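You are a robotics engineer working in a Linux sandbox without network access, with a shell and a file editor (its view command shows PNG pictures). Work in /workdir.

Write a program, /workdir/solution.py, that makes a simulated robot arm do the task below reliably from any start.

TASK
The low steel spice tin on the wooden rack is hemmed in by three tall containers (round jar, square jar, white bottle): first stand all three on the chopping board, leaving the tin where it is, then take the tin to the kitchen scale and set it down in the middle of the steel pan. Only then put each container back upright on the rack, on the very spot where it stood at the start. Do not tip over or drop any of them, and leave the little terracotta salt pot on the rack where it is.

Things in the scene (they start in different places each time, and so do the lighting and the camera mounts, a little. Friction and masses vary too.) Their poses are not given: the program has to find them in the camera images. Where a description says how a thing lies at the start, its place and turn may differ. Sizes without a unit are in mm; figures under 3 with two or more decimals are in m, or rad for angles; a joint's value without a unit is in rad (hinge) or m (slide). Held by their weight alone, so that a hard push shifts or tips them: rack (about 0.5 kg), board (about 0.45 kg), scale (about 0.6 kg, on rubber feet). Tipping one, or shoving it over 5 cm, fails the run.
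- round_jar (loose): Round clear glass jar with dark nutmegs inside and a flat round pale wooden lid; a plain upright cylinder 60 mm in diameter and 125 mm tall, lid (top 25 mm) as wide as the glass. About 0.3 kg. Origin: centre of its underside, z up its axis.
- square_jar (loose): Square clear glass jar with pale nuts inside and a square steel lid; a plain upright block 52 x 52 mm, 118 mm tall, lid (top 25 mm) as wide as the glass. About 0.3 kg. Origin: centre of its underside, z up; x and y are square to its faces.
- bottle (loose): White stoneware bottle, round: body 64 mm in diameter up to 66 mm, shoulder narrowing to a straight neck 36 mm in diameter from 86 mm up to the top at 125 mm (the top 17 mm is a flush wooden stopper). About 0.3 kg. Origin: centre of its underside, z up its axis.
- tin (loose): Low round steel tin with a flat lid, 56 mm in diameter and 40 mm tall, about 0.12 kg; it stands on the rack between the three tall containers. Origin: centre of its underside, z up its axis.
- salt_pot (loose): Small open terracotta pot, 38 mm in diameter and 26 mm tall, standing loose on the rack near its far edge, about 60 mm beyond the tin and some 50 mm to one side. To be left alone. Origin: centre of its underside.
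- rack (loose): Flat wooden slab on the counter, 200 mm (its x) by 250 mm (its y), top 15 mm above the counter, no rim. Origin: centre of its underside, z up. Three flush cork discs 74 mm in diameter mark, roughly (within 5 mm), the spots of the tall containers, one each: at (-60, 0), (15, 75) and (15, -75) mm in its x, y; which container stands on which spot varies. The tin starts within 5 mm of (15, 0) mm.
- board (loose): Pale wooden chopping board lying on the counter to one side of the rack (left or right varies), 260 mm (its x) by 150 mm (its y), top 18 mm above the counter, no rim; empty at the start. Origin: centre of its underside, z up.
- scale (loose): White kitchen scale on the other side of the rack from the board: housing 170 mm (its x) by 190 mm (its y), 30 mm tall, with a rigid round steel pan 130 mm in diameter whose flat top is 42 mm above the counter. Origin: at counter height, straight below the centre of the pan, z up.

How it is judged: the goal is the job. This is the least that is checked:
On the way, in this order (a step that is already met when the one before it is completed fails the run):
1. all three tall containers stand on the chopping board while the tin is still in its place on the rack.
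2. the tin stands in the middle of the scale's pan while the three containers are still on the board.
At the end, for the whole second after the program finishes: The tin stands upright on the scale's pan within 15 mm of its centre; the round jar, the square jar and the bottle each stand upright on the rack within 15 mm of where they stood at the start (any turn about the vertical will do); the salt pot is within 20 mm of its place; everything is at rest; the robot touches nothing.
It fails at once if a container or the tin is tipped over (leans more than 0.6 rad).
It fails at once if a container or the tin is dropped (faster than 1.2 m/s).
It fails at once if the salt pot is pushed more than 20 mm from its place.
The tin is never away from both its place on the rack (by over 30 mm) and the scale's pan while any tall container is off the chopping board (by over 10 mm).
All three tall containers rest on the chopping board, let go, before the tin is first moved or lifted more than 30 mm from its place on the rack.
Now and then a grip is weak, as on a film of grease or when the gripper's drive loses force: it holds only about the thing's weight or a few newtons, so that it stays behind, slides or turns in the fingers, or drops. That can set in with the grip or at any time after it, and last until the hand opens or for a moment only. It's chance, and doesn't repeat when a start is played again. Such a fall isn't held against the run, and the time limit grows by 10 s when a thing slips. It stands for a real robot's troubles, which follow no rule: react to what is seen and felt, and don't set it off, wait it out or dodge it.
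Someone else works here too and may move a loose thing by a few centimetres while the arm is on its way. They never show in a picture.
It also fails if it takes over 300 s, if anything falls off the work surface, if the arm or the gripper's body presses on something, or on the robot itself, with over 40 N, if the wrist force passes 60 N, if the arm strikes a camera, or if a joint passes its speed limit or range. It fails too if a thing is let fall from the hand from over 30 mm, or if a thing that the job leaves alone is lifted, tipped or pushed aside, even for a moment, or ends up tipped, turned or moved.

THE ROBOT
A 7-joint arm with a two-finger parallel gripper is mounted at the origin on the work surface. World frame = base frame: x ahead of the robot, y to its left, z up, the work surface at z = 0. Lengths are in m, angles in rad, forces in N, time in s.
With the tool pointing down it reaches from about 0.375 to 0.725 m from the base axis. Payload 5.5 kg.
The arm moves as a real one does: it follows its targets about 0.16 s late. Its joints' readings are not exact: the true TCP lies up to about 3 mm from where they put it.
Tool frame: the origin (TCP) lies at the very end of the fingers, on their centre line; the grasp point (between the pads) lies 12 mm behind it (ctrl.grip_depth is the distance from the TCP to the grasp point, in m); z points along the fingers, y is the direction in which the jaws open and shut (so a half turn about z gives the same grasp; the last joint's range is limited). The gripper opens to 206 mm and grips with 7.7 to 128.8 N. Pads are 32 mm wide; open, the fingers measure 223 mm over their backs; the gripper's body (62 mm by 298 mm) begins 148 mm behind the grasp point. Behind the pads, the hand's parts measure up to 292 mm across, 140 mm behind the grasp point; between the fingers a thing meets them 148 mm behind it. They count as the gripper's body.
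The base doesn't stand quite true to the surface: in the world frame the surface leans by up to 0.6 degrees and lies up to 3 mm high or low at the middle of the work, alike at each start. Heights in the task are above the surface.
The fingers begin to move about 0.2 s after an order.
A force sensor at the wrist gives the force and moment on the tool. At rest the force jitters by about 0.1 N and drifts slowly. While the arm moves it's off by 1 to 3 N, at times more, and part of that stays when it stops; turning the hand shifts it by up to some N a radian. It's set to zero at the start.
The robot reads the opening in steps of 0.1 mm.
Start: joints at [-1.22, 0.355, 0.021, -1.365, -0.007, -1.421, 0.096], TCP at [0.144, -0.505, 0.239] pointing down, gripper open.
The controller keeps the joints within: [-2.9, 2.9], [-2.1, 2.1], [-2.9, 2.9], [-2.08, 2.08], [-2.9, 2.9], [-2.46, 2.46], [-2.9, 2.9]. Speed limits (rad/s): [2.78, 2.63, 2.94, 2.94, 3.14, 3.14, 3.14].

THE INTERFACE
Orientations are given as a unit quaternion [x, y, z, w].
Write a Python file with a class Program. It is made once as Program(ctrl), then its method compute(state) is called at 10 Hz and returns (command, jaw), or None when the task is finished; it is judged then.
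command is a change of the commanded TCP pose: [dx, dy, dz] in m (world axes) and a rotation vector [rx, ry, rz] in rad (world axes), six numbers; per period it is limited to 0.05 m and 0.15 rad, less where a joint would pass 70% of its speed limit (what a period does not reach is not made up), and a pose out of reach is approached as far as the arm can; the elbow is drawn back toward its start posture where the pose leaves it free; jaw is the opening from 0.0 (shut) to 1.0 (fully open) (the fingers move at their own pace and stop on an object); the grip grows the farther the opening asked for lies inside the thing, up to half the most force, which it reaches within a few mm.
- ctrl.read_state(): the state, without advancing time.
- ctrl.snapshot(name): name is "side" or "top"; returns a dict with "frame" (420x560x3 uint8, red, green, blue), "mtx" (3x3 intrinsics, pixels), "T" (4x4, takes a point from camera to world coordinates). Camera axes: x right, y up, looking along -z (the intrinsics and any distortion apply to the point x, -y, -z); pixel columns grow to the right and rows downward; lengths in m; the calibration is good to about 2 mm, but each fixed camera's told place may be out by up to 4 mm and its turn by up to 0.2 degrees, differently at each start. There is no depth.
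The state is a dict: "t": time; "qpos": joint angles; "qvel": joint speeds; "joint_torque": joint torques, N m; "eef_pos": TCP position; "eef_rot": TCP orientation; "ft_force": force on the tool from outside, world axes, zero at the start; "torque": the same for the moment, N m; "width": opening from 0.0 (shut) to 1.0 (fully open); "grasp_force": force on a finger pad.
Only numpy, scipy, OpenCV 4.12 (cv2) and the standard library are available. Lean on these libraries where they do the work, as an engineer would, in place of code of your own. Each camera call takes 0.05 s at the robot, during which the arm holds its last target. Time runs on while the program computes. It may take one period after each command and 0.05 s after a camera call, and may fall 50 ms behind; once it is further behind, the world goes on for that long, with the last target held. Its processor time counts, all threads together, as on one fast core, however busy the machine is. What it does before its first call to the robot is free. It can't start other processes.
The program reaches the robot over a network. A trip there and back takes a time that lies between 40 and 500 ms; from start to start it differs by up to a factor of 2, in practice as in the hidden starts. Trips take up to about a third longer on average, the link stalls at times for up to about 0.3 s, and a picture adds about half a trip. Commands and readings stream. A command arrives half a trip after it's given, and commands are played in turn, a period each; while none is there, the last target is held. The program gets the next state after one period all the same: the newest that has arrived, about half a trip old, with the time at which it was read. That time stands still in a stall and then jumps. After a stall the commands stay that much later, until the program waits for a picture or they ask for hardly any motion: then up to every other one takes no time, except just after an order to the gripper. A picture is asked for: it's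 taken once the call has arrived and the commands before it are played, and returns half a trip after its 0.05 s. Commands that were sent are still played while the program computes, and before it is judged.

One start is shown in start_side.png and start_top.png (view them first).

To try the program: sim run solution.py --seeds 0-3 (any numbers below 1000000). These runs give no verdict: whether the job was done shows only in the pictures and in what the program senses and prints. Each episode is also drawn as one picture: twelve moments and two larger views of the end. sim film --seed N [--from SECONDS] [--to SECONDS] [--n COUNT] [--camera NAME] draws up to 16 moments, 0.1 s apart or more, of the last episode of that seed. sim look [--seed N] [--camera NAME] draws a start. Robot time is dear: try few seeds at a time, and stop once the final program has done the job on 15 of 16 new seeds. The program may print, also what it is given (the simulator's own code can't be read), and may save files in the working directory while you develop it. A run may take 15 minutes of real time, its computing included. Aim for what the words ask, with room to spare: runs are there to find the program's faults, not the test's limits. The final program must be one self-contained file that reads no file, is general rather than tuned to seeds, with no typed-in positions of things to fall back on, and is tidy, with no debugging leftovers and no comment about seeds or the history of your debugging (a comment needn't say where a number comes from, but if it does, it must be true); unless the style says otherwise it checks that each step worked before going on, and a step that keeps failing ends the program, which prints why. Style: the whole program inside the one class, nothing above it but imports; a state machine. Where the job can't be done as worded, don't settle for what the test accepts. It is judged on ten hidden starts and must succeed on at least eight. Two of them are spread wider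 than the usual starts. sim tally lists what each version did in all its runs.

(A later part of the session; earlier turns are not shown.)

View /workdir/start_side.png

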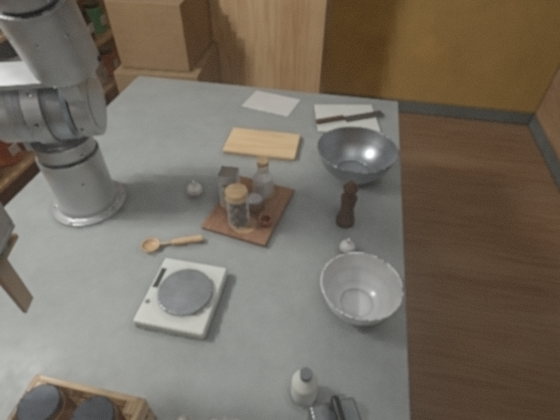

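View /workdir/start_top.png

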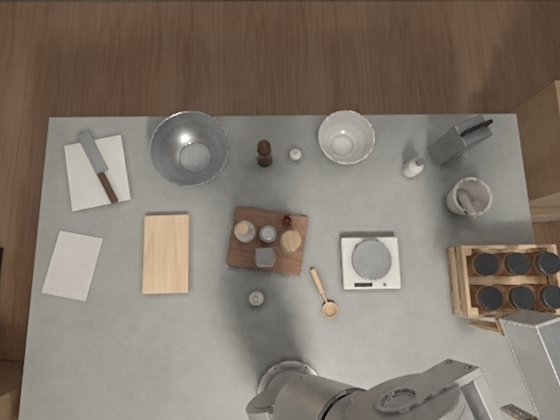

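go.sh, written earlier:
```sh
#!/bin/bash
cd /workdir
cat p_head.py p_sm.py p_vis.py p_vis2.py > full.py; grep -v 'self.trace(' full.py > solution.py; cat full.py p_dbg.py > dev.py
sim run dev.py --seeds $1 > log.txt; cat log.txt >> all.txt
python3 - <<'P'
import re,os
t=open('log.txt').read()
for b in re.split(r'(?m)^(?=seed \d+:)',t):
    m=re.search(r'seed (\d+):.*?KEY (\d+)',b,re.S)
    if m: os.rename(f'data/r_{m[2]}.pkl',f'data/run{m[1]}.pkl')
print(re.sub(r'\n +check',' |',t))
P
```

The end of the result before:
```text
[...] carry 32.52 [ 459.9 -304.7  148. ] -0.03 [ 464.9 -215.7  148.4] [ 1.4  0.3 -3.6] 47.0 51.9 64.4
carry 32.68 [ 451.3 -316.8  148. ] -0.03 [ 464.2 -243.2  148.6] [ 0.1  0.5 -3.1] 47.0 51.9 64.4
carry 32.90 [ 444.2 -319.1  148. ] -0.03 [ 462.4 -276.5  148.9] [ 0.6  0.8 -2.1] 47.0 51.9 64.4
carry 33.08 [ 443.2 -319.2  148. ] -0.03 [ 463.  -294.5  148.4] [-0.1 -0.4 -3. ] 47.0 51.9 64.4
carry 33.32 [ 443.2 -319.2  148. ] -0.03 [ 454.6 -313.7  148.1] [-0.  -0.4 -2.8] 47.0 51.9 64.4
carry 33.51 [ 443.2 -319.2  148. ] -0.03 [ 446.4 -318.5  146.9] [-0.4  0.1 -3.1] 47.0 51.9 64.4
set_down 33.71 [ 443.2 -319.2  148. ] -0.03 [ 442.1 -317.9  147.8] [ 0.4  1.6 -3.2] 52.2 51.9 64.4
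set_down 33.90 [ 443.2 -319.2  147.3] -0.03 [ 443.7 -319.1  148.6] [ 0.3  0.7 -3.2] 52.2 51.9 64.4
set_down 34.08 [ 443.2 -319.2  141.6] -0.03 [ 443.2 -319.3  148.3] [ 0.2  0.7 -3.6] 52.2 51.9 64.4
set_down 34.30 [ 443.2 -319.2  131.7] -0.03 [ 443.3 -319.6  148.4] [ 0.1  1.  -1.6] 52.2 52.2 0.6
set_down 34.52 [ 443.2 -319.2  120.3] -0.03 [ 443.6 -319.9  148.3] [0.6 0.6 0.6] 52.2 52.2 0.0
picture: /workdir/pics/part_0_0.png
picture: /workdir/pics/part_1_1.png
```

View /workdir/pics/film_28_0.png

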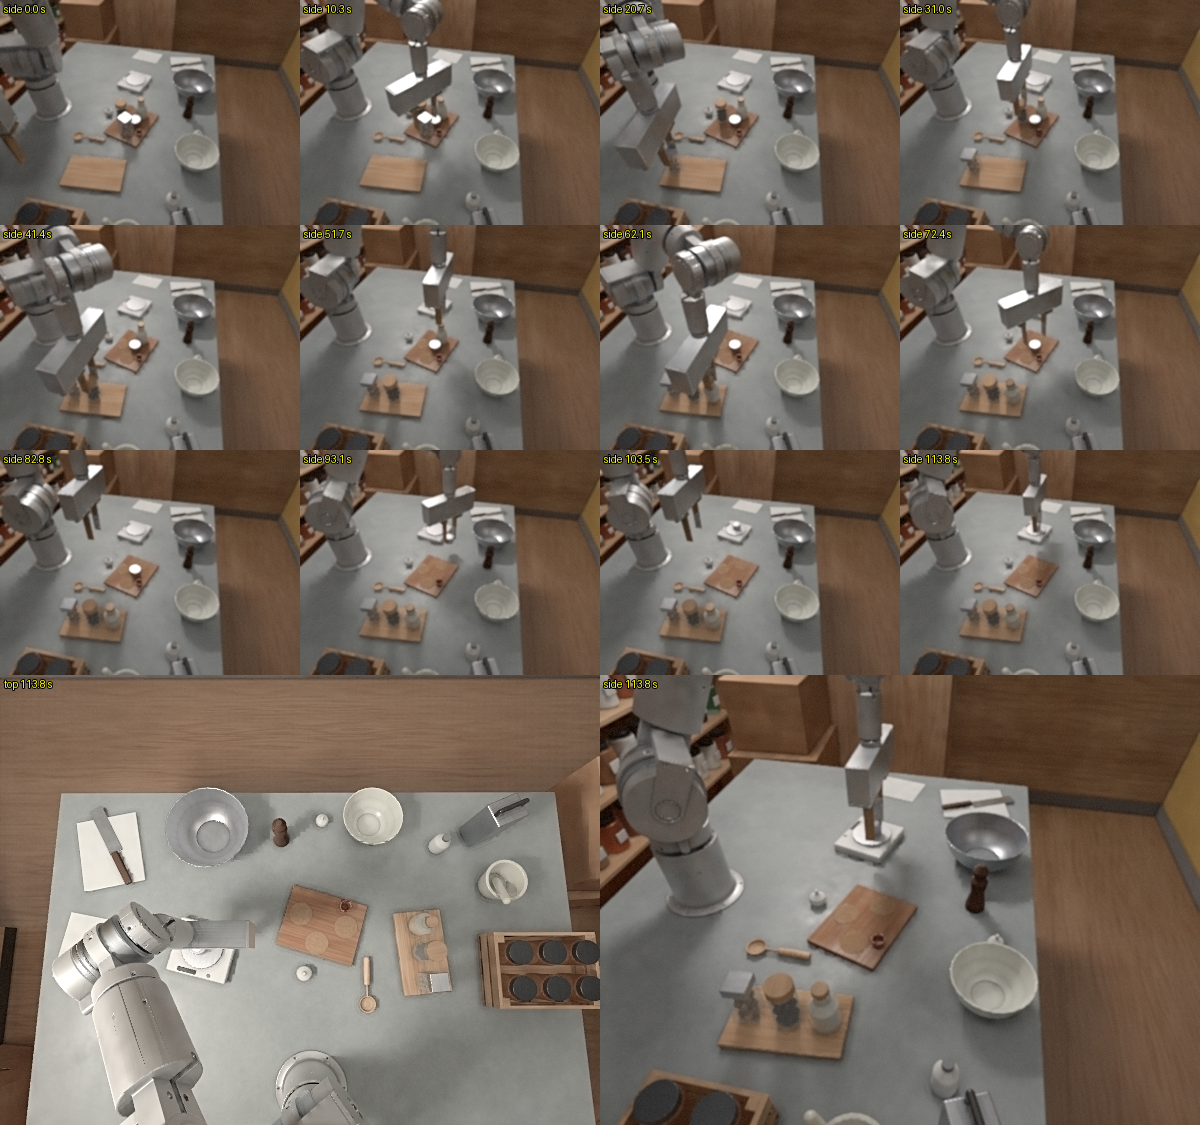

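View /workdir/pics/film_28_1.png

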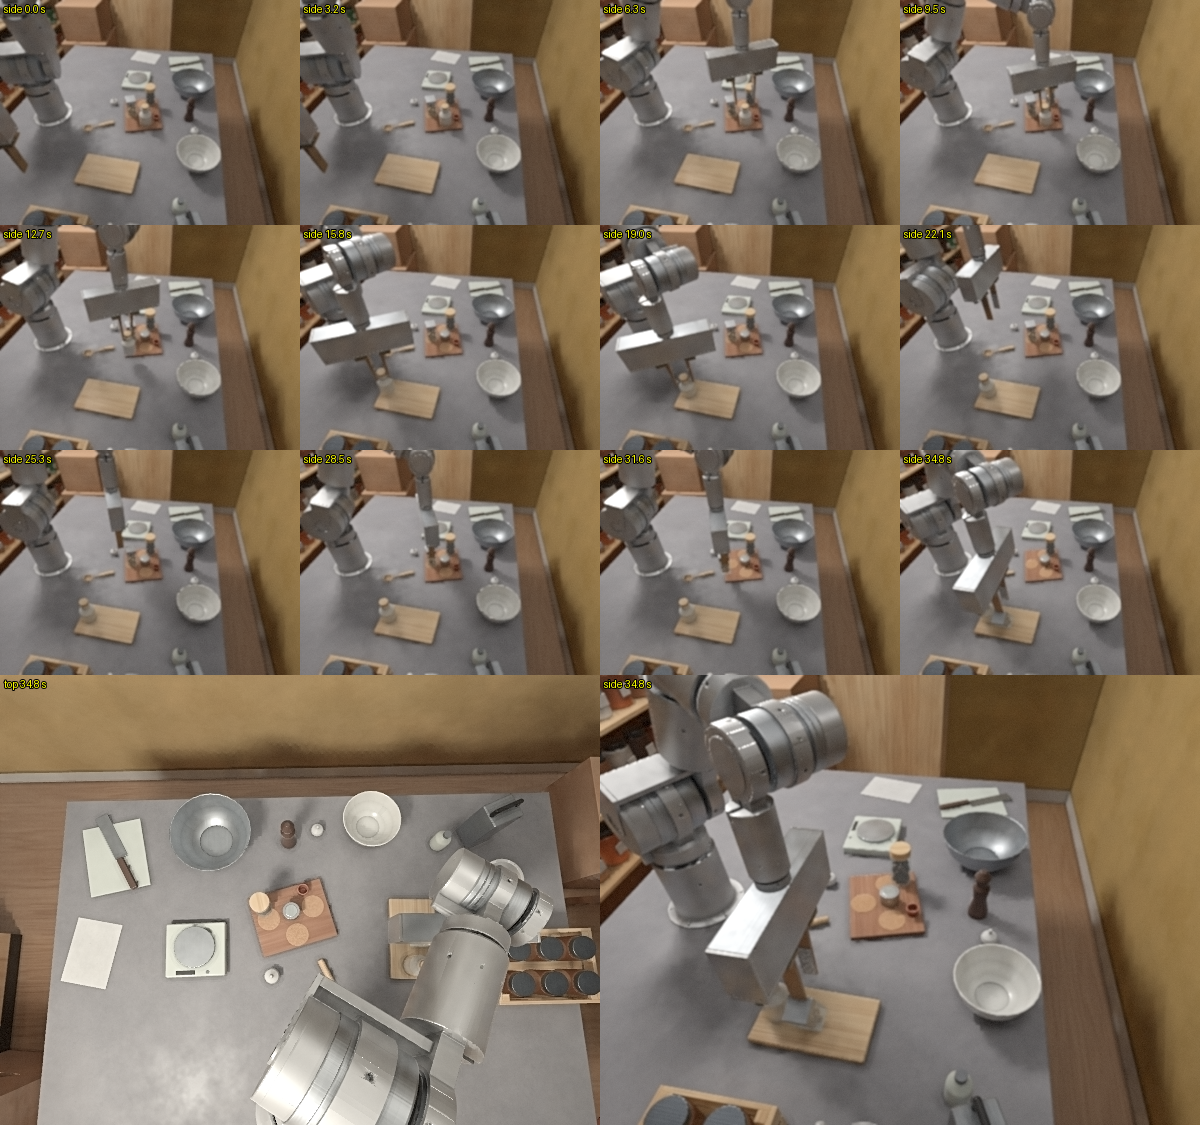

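```bash
cd /workdir; cat > z.py <<'E'
from rl import *
S=[e for e in rd(0) if e[0]=='shot' and e[2]>98]
ims=[]
for e in S[:3]:
  for n in('scale','board'):
    x,y=proj(e[3],e[4]['poses'][n][:3]+[0,0,.05])[0]; ims.append(cv2.resize(cv2.getRectSubPix(e[3]['frame'],(121,121),(int(x),int(y))),None,fx=4,fy=4,interpolation=cv2.INTER_CUBIC))
sheet(ims[::2]+ims[1::2],3,'pics/a.png')
E
python3 z.py
```

View /workdir/pics/a.png

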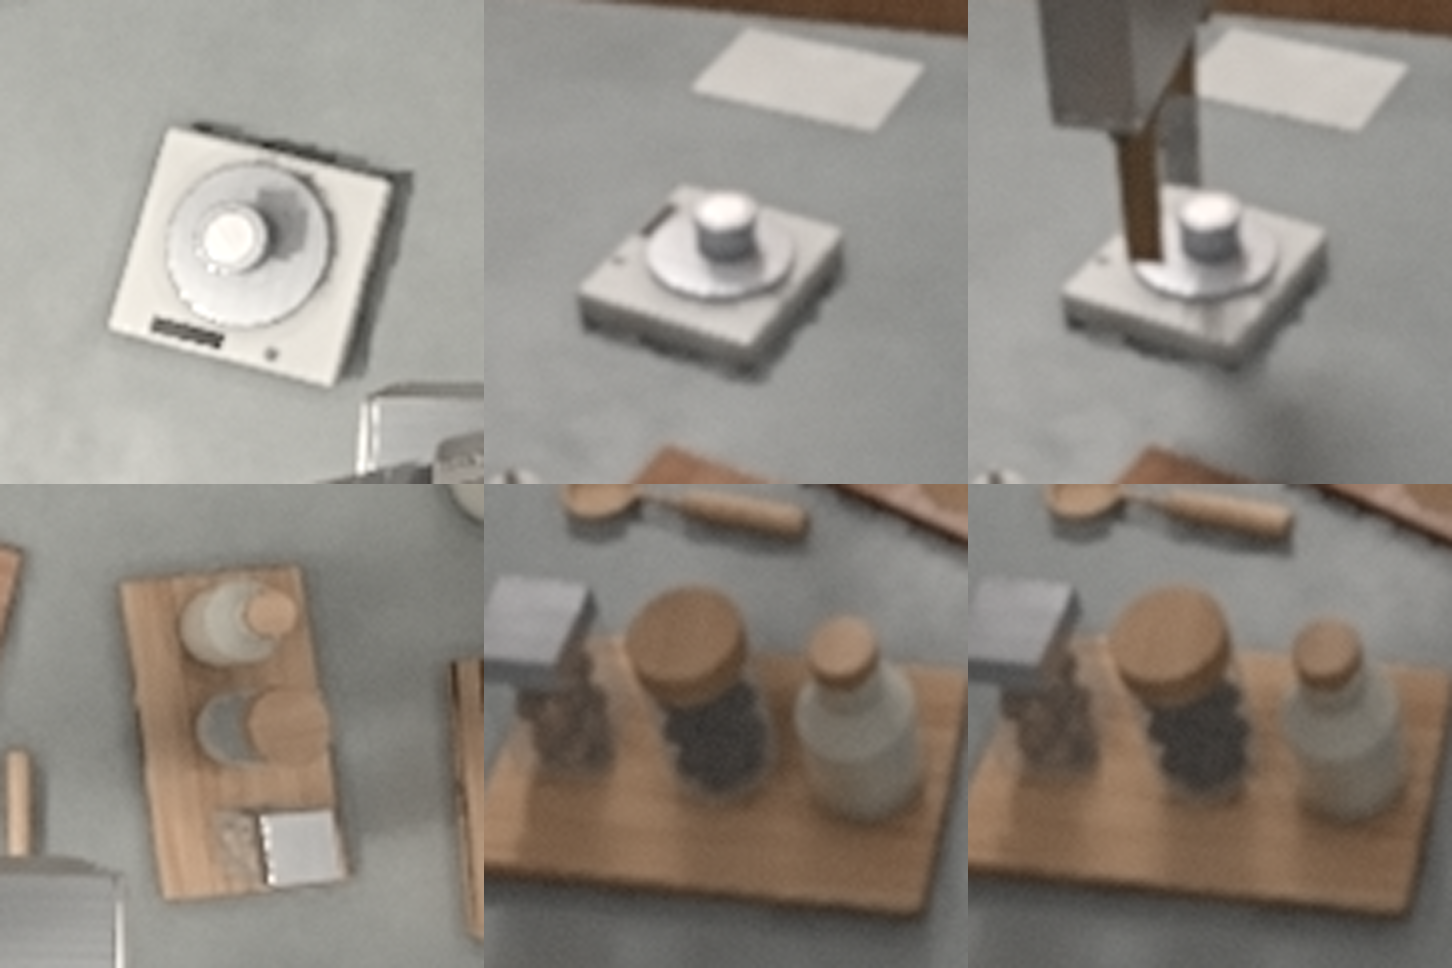

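```bash
cd /workdir; cat > t2.py <<'E'
from rl import *
from t1 import C
src=open('p_head.py').read()+open('p_sm.py').read()+open('p_vis.py').read()+open('p_vis2.py').read()
np.set_printoptions(precision=2)
S=[e for e in rd(0) if e[0]=='shot' and e[2]>98]
for pre,post,c in [(.6,.01,.06),(.5,.7,.06),(.3,.7,.06),(.3,.7,.04),(.3,.9,.04),(.5,.7,.03)]:
    t=src.replace("(0, 0), 0.6)",f"(0, 0), {pre})").replace("cv2.transform(p, np.ones((1, 3)))",f"cv2.GaussianBlur(cv2.transform(p, np.ones((1, 3))),(0,0),{post})").replace("0.06 * cv2",f"{c} * cv2")
    exec(t); p=Program.__new__(Program); p.__dict__.update(S[0][4]); p.poses=dict(p.poses); p.ctrl=C({'top':S[0][3],'side':S[1][3]})
    top,side=p.take_view('top'),p.take_view('side'); p.poses['tin']=p.poses['scale']+[0,0,.042,0]
    def marg(n,V):
        g=p.grid(.08,.08,.003); sp=p.poses[n][:2]+g; sc=p.match(V,n,p.poses[n],np.c_[sp,p.level(sp)]); r=np.hypot(*g.T); return sc[r<.008].max(),sc[r>.02].max()
    print(pre,post,c,np.array([marg('tin',[top]),marg('tin',[top,side]),marg('round_jar',[top,side])]).ravel())
    M=[];D=[]
    for s in range(0,24,3):
        p.poses={}; p.job={}; p.shift_evidence=[]; p.ctrl=C(load(s)['shots'][0]); assert not p.find_everything()
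        M.append([marg(n,[p.top,p.side]) for n in p.CONTAINERS]); D.append([p.refine([p.top,p.side],n,p.poses[n])[0][:2]-p.poses[n][:2] for n in p.CONTAINERS])
    M=np.array(M); print('    ',M[...,0].min(0),M[...,1].max(0),(M[...,0]-M[...,1]).min(0),np.std(D)*1e3,np.abs(D).max()*1e3)
E
OPENBLAS_NUM_THREADS=1 python3 t2.py
```

```text
0.6 0.01 0.06 [0.58 0.6  0.66 0.61 0.7  0.27]
     [0.72 0.62 0.58] [0.45 0.47 0.37] [0.35 0.19 0.26] 0.5086064839888924 1.4999999999999458
0.5 0.7 0.06 [0.61 0.61 0.68 0.61 0.7  0.27]
     [0.7  0.62 0.57] [0.45 0.46 0.39] [0.34 0.19 0.23] 0.4619882679486689 1.4999999999999458
0.3 0.7 0.06 [0.62 0.61 0.69 0.61 0.71 0.27]
     [0.71 0.63 0.58] [0.45 0.46 0.39] [0.35 0.2  0.24] 0.44439018766043625 1.4999999999999458
0.3 0.7 0.04 [0.67 0.66 0.74 0.66 0.77 0.3 ]
     [0.77 0.68 0.64] [0.47 0.49 0.43] [0.39 0.22 0.26] 0.5343049418013198 1.9999999999998908
0.3 0.9 0.04 [0.67 0.65 0.73 0.65 0.76 0.31]
     [0.75 0.66 0.63] [0.47 0.49 0.44] [0.38 0.22 0.23] 0.6584783595532963 2.5000000000000577
0.5 0.7 0.03 [0.69 0.69 0.76 0.68 0.8  0.33]
     [0.8  0.69 0.67] [0.49 0.51 0.45] [0.4  0.22 0.26] 0.6711276528268627 2.5000000000000577
```

```bash
cd /workdir; cat > ed.py <<'E'
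def sub(f,*pairs):
    t=open(f).read()
    for a,b in zip(pairs[::2],pairs[1::2]):
        assert t.count(a)==1,(f,a,t.count(a)); t=t.replace(a,b)
    open(f,'w').write(t)
def method(f,name,new):
    import re
    t=open(f).read(); m=re.search(r'(?ms)^    def %s\(.*?(?=^    (def |@|# ---)|\Z)'%name,t); assert m,name
    open(f,'w').write(t[:m.start()]+new.strip('\n')+('\n\n' if m.end()<len(t) else '\n')+t[m.end():])
E
python3 - <<'E'
from ed import *
sub('p_vis.py',"(0, 0), 0.6)","(0, 0), 0.4)","xx, yy, xy = (cv2.transform(p, np.ones((1, 3))) for p in (gx * gx, gy * gy, gx * gy))",
"xx, yy, xy = (cv2.GaussianBlur(cv2.transform(p, np.ones((1, 3))), (0, 0), 0.7)\n                      for p in (gx * gx, gy * gy, gx * gy))")
sub('p_head.py',"""    GRIP_STIFFNESS = 29e3       # N per m that the asked opening lies inside the thing
    PAD_STIFFNESS = 100e3       # N per m that the read opening lies inside the thing
    LIGHT_GRIP = 10.0 ""","""    GRIP_STIFFNESS = 41e3       # N per m that the asked opening lies inside the read one
    LIGHT_GRIP = 10.0 ""","        self.homes = {}\n","        self.homes = {}\n        self.top = self.side = None         # the last unobstructed views\n        self.backdrop = {}                  # per camera, the edges of all that is not to be moved\n")
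sub('p_vis2.py',"""        views = [self.top, self.side] if name in self.CONTAINERS else [self.top]
""","""        hemmed_in = name not in self.CONTAINERS and any(
            self.distance_to(n, spots.mean(0)) < 0.13 for n in self.CONTAINERS)
        views = [self.top["foreground"]] + ([] if hemmed_in else [self.side["foreground"]])
""","""        self.learn_hand_shift()
        return None
""","""        self.learn_hand_shift()
        for view in (self.top, self.side):
            backdrop = view["edge"].copy()
            for name in self.MOVABLES + ("salt_pot",):
                self.paint(backdrop, view, name, 0, 3)
            self.backdrop[view["camera"]] = backdrop
            self.add_foreground(view)
        return None
""","""            outline = self.band_outline(self.top, self.SHAPES[name][0], self.poses[name]).astype(np.int32)
            cv2.fillConvexPoly(free, outline, 1)
            cv2.polylines(free, [outline], True, 1, 9)
""","            self.paint(free, self.top, name, 1, 4)\n")
method('p_vis2.py','masked','''
    def paint(self, image, view, name, value, margin):
        """Fills a thing's silhouette, grown by a margin in pixels."""
        for band in self.SHAPES[name]:
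            outline = np.round(self.band_outline(view, band, self.poses[name])).astype(np.int32)
            cv2.fillConvexPoly(image, outline, value)
            cv2.polylines(image, [outline], True, value, 2 * margin + 1)

    def clear_of_obstruction(self, view, name):
        """A mask without the hand and the things that stand in front of the named one."""
        clear = view["clear"].copy()
        for outline in self.hand_outlines(view, self.target):
            cv2.fillConvexPoly(clear, np.round(outline).astype(np.int32), 0)
        ranges = {n: np.linalg.norm(pose[:2] - view["eye"][:2]) for n, pose in self.poses.items()}
        for other in self.MOVABLES:
            if ranges[other] < ranges[name] or name in self.SUPPORTS:
                self.paint(clear, view, other, 0, 1)
        return clear
''')
sub('p_vis.py','''        return {"camera": camera, "matrix": matrix, "eye": shot["T"][:3, 3],
                "edge": cv2.merge([(xx - yy) / norm, 2 * xy / norm]),
                "wood": wood, "grey": -wood, "clay": np.clip((redness - 0.2) / 0.08, -1, 1),
                "clear": np.ones_like(wood)}
''','''        view = {"camera": camera, "matrix": matrix, "eye": shot["T"][:3, 3],
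                "edge": cv2.merge([(xx - yy) / norm, 2 * xy / norm]),
                "wood": wood, "grey": -wood, "clay": np.clip((redness - 0.2) / 0.08, -1, 1),
                "clear": np.ones_like(wood)}
        self.add_foreground(view)
        return view

    def add_foreground(self, view):
        """Adds a copy of the view without the edges that belong to the backdrop."""
        edge = view["edge"]
        shared = cv2.transform(edge * self.backdrop.get(view["camera"], 0), np.ones((1, 2)))
        new = np.clip(1 - shared / (cv2.transform(edge * edge, np.ones((1, 2))) + 1e-6), 0, 1)
        view["foreground"] = dict(view, edge=edge * new[..., None])
''')
method('p_vis2.py','anything_moved','''
    def notice_moves(self, centre, names):
        """Looks past the hand with the side camera; updates things near the centre that have moved."""
        side = self.take_view("side")
        self.sensed = self.ctrl.read_state()
        offsets = self.grid(0.066, 0.066, 0.003)
        stayed = np.linalg.norm(offsets, axis=1) < 0.005
        moved = {}
        for name in (n for n in names if self.distance_to(n, centre) < 0.12):
            pose, clear = self.poses[name], self.clear_of_obstruction(side, name)
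            places = self.at_height(pose[:2] + offsets, pose[2])
            before, now = (self.match([dict(v if name in self.SUPPORTS else v["foreground"], clear=clear)],
                                      name, pose, places) for v in (self.side, side))
            old = np.where(stayed, before, -1).argmax()
            new = np.where(now - before > 0.12, now, -1).argmax()
            shift = offsets[new] - offsets[old]
            self.trace(f"  check {name[:3]} {before[old]:.2f}>{now[old]:.2f} {before[new]:.2f}>{now[new]:.2f}")
            if (now[old] < before[old] - 0.1 and np.linalg.norm(shift) > 0.008
                    and now[new] > max(now[old] + 0.1, before[new] + 0.12, 0.6 * before[old], 0.25)):
                self.say(f"the {name} seems to have moved by {np.linalg.norm(shift) * 1000:.0f} mm")
                moved[name] = pose + np.r_[shift, 0, 0]
        if moved:
            self.poses.update(moved)
            self.side = side
        return bool(moved)
''')
sub('p_sm.py','''        if not false_alarm and self.anything_moved(self.poses[name][:2], self.MOVABLES):
            self.job["doubted"] = {n: self.poses[n] for n in self.MOVABLES}
''','''        believed = {n: self.poses[n] for n in self.MOVABLES}
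        if not false_alarm and self.notice_moves(pose[:2], self.MOVABLES):
            self.job["doubted"] = believed
            self.poses.update(believed)
''','''                return self.give_up(f"the way for the {name} is blocked")
''','''                return self.give_up(f"the way for the {name} is blocked")
        self.poses[name] = self.target - np.r_[self.hand_shift, self.GRIPS[name][1], 0]
        around = [n for n in self.MOVABLES if n != name] + [self.job["support"]]
        if self.notice_moves(self.poses[name][:2], around):
            self.plan_transfer()
            return self.carry()
''','''        firm = self.opening
        width = self.hand_width() + self.sensed["grasp_force"] / self.PAD_STIFFNESS
        self.opening = width - self.LIGHT_GRIP / self.GRIP_STIFFNESS
        yield from self.hold(0.3)
        yield from self.follow([place + [0, 0, 0.004, 0]], 0.06, touched)
''','''        yield from self.hold(0.4, touched)
        yield from self.follow([place + [0, 0, 0.005, 0]], 0.06, touched)
''','''        def touched():
''','''        def touched():
            self.opening = max(self.opening, self.hand_width() - self.LIGHT_GRIP / self.GRIP_STIFFNESS)
''','''name, support, grasp = self.job["name"], self.job["support"], self.job["grasp"]
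        if support''','''name, support, grasp = self.job["name"], self.job["support"], self.target
        if support''')
sub('p_dbg.py',"        r=super().compute(st); ","""        nm=s.running.__name__
        if nm=='grip': s.tg=st['t']; s.wk=False
        if nm in('lift','carry') and (st['grasp_force']<45)!=s.wk: s.wk=not s.wk; print('  WEAK',s.wk,nm,'t %.1f +%.1f F %.1f'%(st['t'],st['t']-s.tg,st['grasp_force']))
        r=super().compute(st); """,">.003},",">(.008 if k=='salt_pot' else .004)},")
E
time ./go.sh 0-7
```

```text
seed 0: ran (167.47 s, 2.35 s of it while the program computed)
  peaks (forces smoothed over 0.04 s; joint_speed as a share of its limit): {'wrist_N': 26.47, 'joint_speed': 0.37}
  printed:
    KEY 3954946
    [  3.2 s] square_jar to the board | rou 0.45>0.45 0.05>0.05 | squ 0.73>0.74 0.07>0.07 | bot 0.45>0.45 -0.03>-0.02 | tin 0.44>0.44 -0.11>-0.12 | boa 0.84>0.84 -0.10>-0.11
      look rou 0.81 bot 0.61 squ 0.60 tin 1.09 sal 0.40 | moved {} | err [-1.8 -0.8] dz 0.3 hs [-2.4  0.6]
    [ 27.1 s] round_jar to the board | rou 0.71>0.69 0.04>0.04 | bot 0.46>0.46 -0.06>-0.06 | tin 0.78>0.77 -0.32>-0.34 | squ 0.12>0.11 0.21>0.21 | boa 0.72>0.72 -0.14>-0.14
      look squ 0.60 bot 0.61 rou 0.61 tin 1.09 sal 0.41 | moved {} | err [-0.9 -0.6] dz -0.5 hs [-2.4  0.8]
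    [ 49.8 s] bottle to the board | bot 0.46>0.43 -0.20>-0.21 | tin 0.76>0.76 -0.31>-0.32 | rou 0.19>0.16 -0.20>-0.20 | boa 0.65>0.64 -0.15>-0.14
      look rou 0.61 squ 0.60 bot 0.59 tin 0.90 sal 0.44 | moved {} | err [-2.2 -0. ] dz -0.6 hs [-2.3  0.9]
    [ 73.0 s] tin to the scale | tin 0.75>0.74 -0.32>-0.30 | sca 0.68>0.63 0.29>0.31
      look rou 0.60 squ 0.60 bot 0.58 tin 0.64 sal 0.43 | moved {'tin': [2.0, 5.0]} | err [1.7 5. ] dz 2.3 hs [-2.4  0.9]
    [ 96.5 s] bottle to the rack | rou 0.06>0.05 -0.19>-0.18 | bot 0.51>0.48 -0.16>-0.11 | rac 0.88>0.87 0.04>0.02
      look rou 0.60 squ 0.60 bot 0.59 tin 0.64 sal 0.41 | moved {} | err [ 2.5 -0.9] dz 1.3 hs [-7.7  0.6]
    [119.6 s] round_jar to the rack | rou 0.73>0.66 -0.16>-0.15 | squ 0.06>0.06 0.07>0.07 | bot 0.42>0.41 -0.16>-0.16 | rac 0.77>0.79 -0.01>0.01
      look squ 0.59 bot 0.59 rou 0.81 tin 0.65 sal 0.41 | moved {} | err [0.4 0.7] dz 1.2 hs [-7.8  0.7]
    [142.9 s] square_jar to the rack | squ 0.59>0.56 0.17>0.18 | rou 0.02>0.02 0.06>0.06 | bot 0.42>0.40 0.00>0.00 | rac 0.69>0.69 -0.04>-0.03
      look rou 0.82 bot 0.59 squ 0.81 tin 0.64 sal 0.37 | moved {'square_jar': [2.0, -4.0]} | err [ 1.6 -4. ] dz 0.6 hs [-7.6  0.5]
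    [165.6 s] done: the tin is on the pan and the containers are back on their spots
      FINAL [1.2 4.3 2.5 5.3] ss [-6.   1.5]
seed 1: ran (147.95 s, 2.37 s of it while the program computed)
  peaks (forces smoothed over 0.04 s; joint_speed as a share of its limit): {'wrist_N': 29.41, 'joint_speed': 0.34}
  printed:
    KEY 3805571
    [  2.6 s] bottle to the board | squ 0.44>0.43 0.30>0.30 | bot 0.71>0.69 -0.08>-0.08 | tin 0.08>0.08 -0.08>-0.09 | boa 0.82>0.83 -0.13>-0.13
      look rou 0.69 squ 0.71 bot 0.52 tin 1.03 sal 0.45 | moved {} | err [-1.3  0.7] dz -0.0 hs [ 1.6 -2.4]
    [ 23.8 s] square_jar to the board | rou 0.61>0.62 -0.14>-0.14 | squ 0.59>0.48 0.30>0.31 | tin 0.64>0.64 -0.08>-0.09 | bot 0.02>-0.01 0.11>0.11 | boa 0.73>0.72 -0.15>-0.14
      look rou 0.70 bot 0.51 squ 0.61 tin 1.03 sal 0.44 | moved {'square_jar': [-3.0, 3.0]} | err [-3.4  2.6] dz -0.7 hs [ 2.1 -2.1]
    [ 44.7 s] round_jar to the board | rou 0.62>0.61 -0.27>-0.27 | tin 0.64>0.64 -0.21>-0.20 | squ 0.02>0.02 0.03>0.05 | boa 0.66>0.65 -0.16>-0.14
      look squ 0.60 bot 0.51 rou 0.57 tin 0.83 sal 0.47 | moved {} | err [-2.4 -0.5] dz -1.1 hs [ 3.2 -4.5]
    [ 66.9 s] tin to the scale | tin 0.65>0.64 -0.22>-0.21 | sca 0.69>0.66 0.23>0.24
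      look rou 0.57 squ 0.60 bot 0.50 tin 0.57 sal 0.52 | moved {} | err [0.3 1.2] dz 2.2 hs [ 3.2 -4.4]
    [ 86.0 s] round_jar to the rack | rou 0.70>0.70 -0.11>-0.09 | squ 0.04>0.05 -0.02>-0.01 | rac 0.89>0.89 -0.17>-0.15
      look squ 0.60 bot 0.50 rou 0.71 tin 0.57 sal 0.49 | moved {} | err [ 2.  -0.9] dz 1.9 hs [ 3.2 -4.9]
    [106.6 s] square_jar to the rack | squ 0.64>0.67 0.04>0.02 | bot 0.06>0.05 0.11>0.10 | rou 0.65>0.65 -0.14>-0.14 | rac 0.76>0.75 -0.18>-0.17
      look rou 0.70 bot 0.50 squ 0.71 tin 0.57 sal 0.49 | moved {} | err [3.4 0.6] dz 1.4 hs [ 3.1 -4.8]
    [126.3 s] bottle to the rack | bot 0.46>0.51 0.11>0.10 | squ 0.32>0.34 0.30>0.30 | rac 0.67>0.66 -0.19>-0.18
      look rou 0.70 squ 0.71 bot 0.70 tin 0.57 sal 0.48 | moved {} | err [ 1.2 -0.8] dz 0.8 hs [ 2.9 -4.7]
    [146.3 s] done: the tin is on the pan and the containers are back on their spots
      FINAL [2.  3.4 1.4 1.7] ss [ 4. -6.]
seed 2: ran (159.56 s, 2.4 s of it while the program computed)
  peaks (forces smoothed over 0.04 s; joint_speed as a share of its limit): {'wrist_N': 30.56, 'joint_speed': 0.35}; upsets: ['board was moved 19 mm at 13.1 s']
  printed:
    KEY 3902461
    [  2.8 s] round_jar to the board | rou 0.82>0.78 0.07>0.08 | squ 0.51>0.53 0.26>0.27 | bot 0.42>0.41 0.03>0.03 | tin 0.33>0.32 -0.17>-0.19 | boa 0.86>0.48 0.47>0.87
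    [ 15.4 s] the board seems to have moved by 20 mm | boa 0.72>0.74 0.01>0.02
      look squ 0.65 bot 0.65 rou 0.65 tin 1.05 sal 0.55 | moved {'round_jar': [3.0, 3.0]} | err [3.1 3.3] dz -0.3 hs [-1.   0.8]
    [ 28.5 s] square_jar to the board | squ 0.55>0.52 0.31>0.31 | bot 0.55>0.54 0.02>0.02 | tin 0.64>0.61 -0.26>-0.28 | boa 0.76>0.75 0.02>0.02
      look rou 0.66 bot 0.65 squ 0.50 tin 1.05 sal 0.55 | moved {} | err [-1.2 -0.8] dz -0.2 hs [-4.2 -0.3]
    [ 49.9 s] bottle to the board | bot 0.55>0.53 0.02>0.02 | tin 0.63>0.62 -0.32>-0.30 | rou 0.56>0.57 0.09>0.08 | squ 0.03>0.03 -0.00>-0.00 | boa 0.62>0.61 -0.01>-0.01
      look rou 0.65 squ 0.51 bot 0.47 tin 0.82 sal 0.58 | moved {} | err [-1.4  0.8] dz -0.4 hs [-4.3  0.1]
    [ 72.2 s] tin to the scale | tin 0.66>0.59 -0.31>-0.32 | sca 0.65>0.58 0.26>0.27
      look rou 0.66 squ 0.50 bot 0.47 tin 0.51 sal 0.55 | moved {'tin': [0.0, 5.0]} | err [0.4 4.9] dz 2.1 hs [-4.2 -0.3]
    [ 92.3 s] bottle to the rack | rou 0.57>0.58 0.03>0.03 | squ 0.03>0.03 -0.01>-0.00 | bot 0.38>0.40 -0.02>-0.02 | rac 0.89>0.88 -0.03>-0.02
      look rou 0.65 squ 0.49 bot 0.64 tin 0.51 sal 0.52 | moved {} | err [ 1.2 -2. ] dz 1.1 hs [-5.5 -0.9]
    [114.3 s] square_jar to the rack | squ 0.44>0.44 0.16>0.15 | bot 0.54>0.50 -0.14>-0.13 | rac 0.80>0.79 -0.04>-0.06
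      look rou 0.65 bot 0.64 squ 0.67 tin 0.51 sal 0.53 | moved {} | err [ 1.8 -1. ] dz 1.0 hs [-5.7 -0.5]
    [135.7 s] round_jar to the rack | rou 0.56>0.57 -0.02>-0.01 | squ 0.04>0.04 0.12>0.12 | bot 0.53>0.50 -0.04>-0.04 | rac 0.70>0.70 -0.09>-0.08
      look squ 0.65 bot 0.64 rou 0.84 tin 0.51 sal 0.56 | moved {} | err [ 0.6 -1.2] dz 1.1 hs [-5.7 -0.5]
    [157.7 s] done: the tin is on the pan and the containers are back on their spots
      FINAL [1.3 2.  2.3 5.4] ss [-2.5  2. ]
seed 3: ran (179.94 s, 2.62 s of it while the program computed)
  peaks (forces smoothed over 0.04 s; joint_speed as a share of its limit): {'wrist_N': 27.1, 'joint_speed': 0.37}; upsets: ['board was moved 25 mm at 4.9 s']
  printed:
    KEY 4035138
    [  3.0 s] round_jar to the board | rou 0.81>0.81 0.04>0.03 | bot 0.25>0.26 0.10>0.10 | tin 0.00>0.00 -0.29>-0.27 | boa 0.66>0.13 0.16>0.70
    [ 16.6 s] the board seems to have moved by 22 mm | boa 0.75>0.77 -0.03>-0.03
      look squ 0.63 bot 0.69 rou 0.56 tin 1.01 sal 0.47 | moved {} | err [-1.3  0.3] dz -0.1 hs [0.  0.8]
    [ 29.0 s] bottle to the board | squ 0.60>0.60 0.07>0.06 | bot 0.61>0.62 0.10>0.10 | tin 0.68>0.65 -0.27>-0.27 | rou 0.56>0.57 0.14>0.17 | boa 0.79>0.78 -0.02>-0.02
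      look rou 0.57 squ 0.62 bot 0.49 tin 1.01 sal 0.48 | moved {} | err [-0.6 -2.3] dz -0.3 hs [0.9 1.2]
    [ 50.8 s] square_jar to the board | squ 0.59>0.60 0.08>0.09 | tin 0.68>0.67 -0.29>-0.28 | rou 0.11>0.12 -0.06>0.07 | boa 0.65>0.64 -0.03>-0.02
      look rou 0.63 bot 0.49 squ 0.56 tin 0.85 sal 0.47 | moved {} | err [-1.  -0.4] dz -0.7 hs [0.4 3. ]
    [ 75.4 s] tin to the scale | tin 0.69>0.66 -0.28>-0.29
      WEAK True lift t 83.1 +0.1 F 8.3
    [ 84.3 s] the tin stayed behind
      look rou 0.63 squ 0.56 bot 0.49 tin 0.85 sal 0.47 | moved {} | err [  86.3 -362.3]  hs [0.3 3.1]
    [ 89.5 s] tin to the scale | tin 0.68>0.66 -0.28>-0.31 | sca 0.68>0.65 0.24>0.25
      look rou 0.63 squ 0.56 bot 0.49 tin 0.55 sal 0.47 | moved {'tin': [3.0, -6.0]} | err [ 2.9 -5.9] dz 2.1 hs [0.3 3.1]
    [110.8 s] square_jar to the rack | rou 0.07>0.07 0.08>0.08 | squ 0.50>0.49 0.03>0.03 | rac 0.89>0.88 -0.09>-0.11
      look rou 0.57 bot 0.49 squ 0.62 tin 0.55 sal 0.47 | moved {} | err [3.4 0.4] dz 1.4 hs [0.3 4.3]
    [133.9 s] bottle to the rack | rou 0.58>0.58 0.12>0.12 | bot 0.44>0.45 0.07>0.07 | squ 0.61>0.61 0.13>0.14 | rac 0.72>0.72 -0.09>-0.09
      look rou 0.56 squ 0.62 bot 0.68 tin 0.55 sal 0.48 | moved {} | err [1.1 0.2] dz 1.0 hs [0.4 4.2]
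    [156.0 s] round_jar to the rack | rou 0.56>0.57 0.07>0.07 | bot 0.05>0.04 0.10>0.10 | rac 0.60>0.60 -0.15>-0.14
      look squ 0.62 bot 0.66 rou 0.80 tin 0.55 sal 0.39 | moved {} | err [1.2 0.6] dz 0.9 hs [0.5 4.1]
    [178.2 s] done: the tin is on the pan and the containers are back on their spots
      FINAL [1.4 3.  1.1 6.5] ss [0. 2.]
seed 4: ran (148.16 s, 2.35 s of it while the program computed)
  peaks (forces smoothed over 0.04 s; joint_speed as a share of its limit): {'wrist_N': 23.96, 'joint_speed': 0.33}
  printed:
    KEY 3812207
    [  2.7 s] square_jar to the board | rou 0.42>0.43 -0.08>-0.06 | squ 0.59>0.56 0.31>0.32 | tin 0.36>0.38 0.00>0.00 | boa 0.82>0.82 -0.12>-0.14
      look rou 0.72 bot 0.67 squ 0.57 tin 1.03 sal 0.53 | moved {} | err [-1.9 -1.6] dz -0.1 hs [0.  1.4]
    [ 24.1 s] round_jar to the board | rou 0.66>0.67 -0.10>-0.11 | bot 0.59>0.61 -0.11>-0.12 | tin 0.34>0.38 -0.04>0.08 | squ 0.06>0.06 0.30>0.30 | boa 0.71>0.70 -0.15>-0.16
      look squ 0.57 bot 0.67 rou 0.62 tin 1.03 sal 0.53 | moved {} | err [-2.4 -1.4] dz -0.9 hs [0.1 2.5]
    [ 45.0 s] bottle to the board | bot 0.56>0.61 -0.15>-0.15 | tin 0.42>0.41 0.35>0.47 | rou 0.25>0.26 -0.18>-0.18 | boa 0.63>0.62 -0.18>-0.19
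      look rou 0.63 squ 0.57 bot 0.51 tin 0.74 sal 0.43 | moved {} | err [ 0.8 -1.4] dz -1.2 hs [-0.3  2.9]
    [ 66.8 s] tin to the scale | tin 0.46>0.50 -0.28>-0.30 | sca 0.67>0.62 0.25>0.26
      look rou 0.62 squ 0.57 bot 0.51 tin 0.61 sal 0.48 | moved {'rack': [-4.0, 1.0]} | err [ 0.  -3.6] dz 2.5 hs [-0.6  3.3]
    [ 86.8 s] bottle to the rack | rou 0.25>0.25 -0.17>-0.17 | bot 0.59>0.60 -0.21>-0.22 | rac 0.86>0.86 -0.00>-0.01
      look rou 0.63 squ 0.57 bot 0.65 tin 0.60 sal 0.50 | moved {} | err [ 1.2 -1.5] dz 1.6 hs [2.  3.5]
    [107.1 s] round_jar to the rack | rou 0.64>0.64 -0.17>-0.15 | squ 0.10>0.10 0.30>0.30 | bot 0.57>0.69 0.57>0.69 | rac 0.77>0.76 -0.02>-0.01
      look squ 0.57 bot 0.66 rou 0.74 tin 0.61 sal 0.50 | moved {} | err [1.5 0.8] dz 1.6 hs [1.8 3.7]
    [127.3 s] square_jar to the rack | squ 0.49>0.49 0.30>0.31 | rou 0.32>0.32 0.00>-0.00 | rac 0.65>0.64 -0.04>-0.04
      look rou 0.70 bot 0.67 squ 0.64 tin 0.61 sal 0.58 | moved {} | err [ 2.1 -0.9] dz 0.9 hs [2.  3.5]
    [146.5 s] done: the tin is on the pan and the containers are back on their spots
      FINAL [1.7 2.3 1.2 3.6] ss [0.  3.5]
seed 5: ran (159.17 s, 2.43 s of it while the program computed)
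  peaks (forces smoothed over 0.04 s; joint_speed as a share of its limit): {'wrist_N': 29.88, 'joint_speed': 0.28}
  printed:
    KEY 3894357
    [  2.9 s] round_jar to the board | rou 0.53>0.50 -0.06>-0.05 | bot 0.40>0.39 0.09>0.09 | tin 0.25>0.23 -0.06>-0.05 | boa 0.66>0.75 0.61>0.73
      look squ 0.75 bot 0.56 rou 0.40 tin 0.98 sal 0.43 | moved {'round_jar': [0.0, 4.0]} | err [0.1 4.1] dz 2.1 hs [-1.   1.6]
    [ 26.0 s] bottle to the board | squ 0.69>0.69 0.07>0.08 | bot 0.39>0.38 0.09>0.09 | tin 0.21>0.22 -0.05>-0.05 | rou 0.55>0.55 -0.00>0.00 | boa 0.65>0.65 -0.17>-0.18
      look rou 0.40 squ 0.73 bot 0.40 tin 1.00 sal 0.43 | moved {} | err [-0.9 -2.3] dz 2.0 hs [-1.1 -2.4]
    [ 46.3 s] square_jar to the board | squ 0.65>0.66 0.08>0.08 | tin 0.21>0.21 -0.02>-0.01 | bot 0.38>0.39 -0.07>-0.07 | boa 0.58>0.57 -0.20>-0.18
      look rou 0.40 bot 0.40 squ 0.56 tin 0.89 sal 0.44 | moved {} | err [ 0.1 -1.7] dz 2.1 hs [ 0.8 -1.7]
    [ 67.5 s] tin to the scale | tin 0.78>0.71 -0.10>-0.08 | sca 0.69>0.67 0.25>0.28
      look rou 0.40 squ 0.56 bot 0.40 tin 0.67 sal 0.45 | moved {} | err [-1.5 -2.4] dz -0.0 hs [ 0.8 -1.3]
    [ 89.9 s] square_jar to the rack | squ 0.55>0.50 0.29>0.31 | bot 0.35>0.34 -0.07>-0.06 | rac 0.64>0.64 -0.01>0.02
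      look rou 0.40 bot 0.40 squ 0.74 tin 0.66 sal 0.42 | moved {} | err [ 0.3 -3.6] dz -1.3 hs [ 1.7 -1.1]
    [113.1 s] bottle to the rack | rou 0.40>0.39 0.00>-0.00 | bot 0.38>0.40 -0.07>-0.07 | squ 0.73>0.74 0.17>0.37 | rac 0.64>0.65 -0.03>-0.05
      look rou 0.40 squ 0.76 bot 0.55 tin 0.66 sal 0.41 | moved {} | err [-0.3 -0.1] dz -1.2 hs [ 0.6 -0.3]
    [134.9 s] round_jar to the rack | rou 0.55>0.54 0.02>0.01 | bot 0.39>0.39 0.09>0.09 | rac 0.58>0.59 -0.04>-0.06
      look squ 0.76 bot 0.55 rou 0.66 tin 0.67 sal 0.41 | moved {} | err [-0.3 -2.3] dz -1.4 hs [ 0.6 -0.3]
    [157.4 s] done: the tin is on the pan and the containers are back on their spots
      FINAL [2.3 3.6 0.3 2.4] ss [-2.5  4. ]
seed 6: ran (156.32 s, 2.36 s of it while the program computed)
  peaks (forces smoothed over 0.04 s; joint_speed as a share of its limit): {'wrist_N': 30.73, 'joint_speed': 0.33}
  printed:
    KEY 4174904
    [  2.6 s] bottle to the board | squ 0.56>0.50 0.30>0.31 | bot 0.54>0.48 0.00>-0.00 | tin 0.13>0.12 -0.28>-0.26 | boa 0.83>0.81 -0.15>-0.16
      look rou 0.72 squ 0.65 bot 0.45 tin 1.01 sal 0.25 | moved {} | err [ 1.5 -0. ] dz 1.8 hs [0.8 1.4]
    [ 24.8 s] square_jar to the board | rou 0.78>0.84 -0.01>0.02 | squ 0.50>0.47 0.31>0.32 | tin 0.14>0.14 -0.27>-0.26 | boa 0.71>0.70 -0.17>-0.16
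      look rou 0.72 bot 0.45 squ 0.53 tin 1.05 sal 0.25 | moved {} | err [-1.8 -1.6] dz 1.9 hs [0.8 1.2]
    [ 46.4 s] round_jar to the board | rou 0.73>0.75 -0.02>-0.03 | tin 0.15>0.16 -0.15>-0.15 | squ 0.56>0.51 0.09>0.13 | bot 0.47>0.46 0.09>0.09 | boa 0.61>0.60 -0.17>-0.16
      look squ 0.54 bot 0.44 rou 0.60 tin 0.82 sal 0.41 | moved {} | err [0.1 0.7] dz 2.3 hs [1.3 1.6]
    [ 67.5 s] tin to the scale | tin 0.60>0.63 -0.28>-0.30 | sca 0.66>0.63 0.12>0.13
      look rou 0.59 squ 0.54 bot 0.44 tin 0.64 sal 0.38 | moved {} | err [-0.9 -0.6] dz 0.0 hs [1.  1.3]
    [ 87.9 s] round_jar to the rack | rou 0.65>0.65 -0.22>-0.23 | squ 0.57>0.55 0.34>0.34 | bot 0.38>0.38 0.09>0.09 | rac 0.79>0.79 -0.11>-0.10
      look squ 0.53 bot 0.45 rou 0.72 tin 0.64 sal 0.27 | moved {} | err [ 0.  -1.1] dz -1.6 hs [1.5 1.3]
    [110.4 s] square_jar to the rack | squ 0.56>0.55 0.10>0.10 | rou 0.78>0.83 -0.09>0.03 | rac 0.81>0.81 -0.14>-0.15
      look rou 0.72 bot 0.45 squ 0.65 tin 0.64 sal 0.24 | moved {} | err [-0.9  0. ] dz -0.8 hs [1.4 1.5]
    [133.9 s] bottle to the rack | bot 0.47>0.46 0.09>0.09 | squ 0.50>0.50 0.18>0.30 | rac 0.73>0.73 -0.15>-0.15
      look rou 0.71 squ 0.66 bot 0.54 tin 0.64 sal 0.25 | moved {} | err [-0.7 -2.5] dz -1.2 hs [2.3 1.4]
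    [154.7 s] done: the tin is on the pan and the containers are back on their spots
      FINAL [1.7 0.5 2.6 2. ] ss [2.  3.5]
seed 7: ran (162.16 s, 2.37 s of it while the program computed)
  peaks (forces smoothed over 0.04 s; joint_speed as a share of its limit): {'wrist_N': 27.9, 'joint_speed': 0.34}
  printed:
    KEY 3777871
    [  2.8 s] round_jar to the board | rou 0.75>0.63 -0.09>-0.10 | squ 0.35>0.35 0.30>0.30 | bot 0.31>0.30 0.00>0.00 | tin 0.24>0.25 -0.16>-0.17 | boa 0.83>0.82 -0.15>-0.15
      look squ 0.76 bot 0.65 rou 0.61 tin 1.04 sal 0.47 | moved {} | err [-1.5 -1.6] dz -0.1 hs [-1.   2.2]
    [ 25.2 s] square_jar to the board | squ 0.61>0.59 0.31>0.31 | bot 0.63>0.63 -0.03>-0.03 | tin 0.61>0.60 -0.39>-0.39 | rou 0.43>0.44 -0.01>-0.00 | boa 0.71>0.70 -0.19>-0.18
      look rou 0.69 bot 0.66 squ 0.58 tin 1.06 sal 0.47 | moved {} | err [ 2.2 -2.1] dz -0.7 hs [1.  2.8]
    [ 47.8 s] bottle to the board | bot 0.64>0.64 -0.22>-0.22 | tin 0.62>0.61 -0.38>-0.39 | squ 0.56>0.63 0.27>0.40 | boa 0.64>0.63 -0.22>-0.21
      look rou 0.69 squ 0.59 bot 0.56 tin 0.81 sal 0.42 | moved {} | err [-0.4  0.5] dz -0.9 hs [0.5 4.4]
    [ 70.4 s] tin to the scale | tin 0.61>0.60 -0.38>-0.38
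    [ 81.2 s] the tin was held up on the way | sca 0.73>0.70 0.25>0.26
      look rou 0.69 squ 0.59 bot 0.56 tin 0.61 sal 0.41 | moved {} | err [0.3 1.3] dz 2.4 hs [0.6 4.2]
    [ 95.7 s] bottle to the rack | squ 0.46>0.45 0.26>0.25 | bot 0.64>0.65 -0.07>-0.07 | rac 0.87>0.86 -0.06>-0.06
      look rou 0.69 squ 0.58 bot 0.65 tin 0.61 sal 0.46 | moved {} | err [0.8 1.4] dz 1.7 hs [0.2 3.8]
    [117.3 s] square_jar to the rack | rou 0.33>0.33 -0.01>-0.00 | squ 0.56>0.54 0.24>0.24 | bot 0.64>0.64 -0.11>-0.12 | rac 0.73>0.72 -0.07>-0.07
      look rou 0.61 bot 0.64 squ 0.74 tin 0.61 sal 0.46 | moved {} | err [1.4 0.1] dz 1.7 hs [0.5 3.4]
    [139.2 s] round_jar to the rack | rou 0.72>0.72 0.00>-0.00 | squ 0.09>0.08 0.31>0.30 | bot 0.39>0.36 0.00>0.00 | rac 0.68>0.67 -0.14>-0.13
      look squ 0.69 bot 0.61 rou 0.81 tin 0.60 sal 0.36 | moved {} | err [ 0.6 -0.6] dz 1.0 hs [-0.4  3.5]
    [160.4 s] done: the tin is on the pan and the containers are back on their spots
      FINAL [0.8 1.4 1.9 2. ] ss [-2.5  5.5]
seed 0 drawn, picture: /workdir/pics/film_36_0.png
seed 1 drawn, picture: /workdir/pics/film_36_1.png
seed 2 drawn, picture: /workdir/pics/film_36_2.png
seed 3 drawn, picture: /workdir/pics/film_36_3.png
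seed 4 drawn, picture: /workdir/pics/film_36_4.png
seed 5 drawn, picture: /workdir/pics/film_36_5.png
seed 6 drawn, picture: /workdir/pics/film_36_6.png
seed 7 drawn, picture: /workdir/pics/film_36_7.png
8 run


real	4m0.684s
user	0m0.050s
sys	0m0.015s
```

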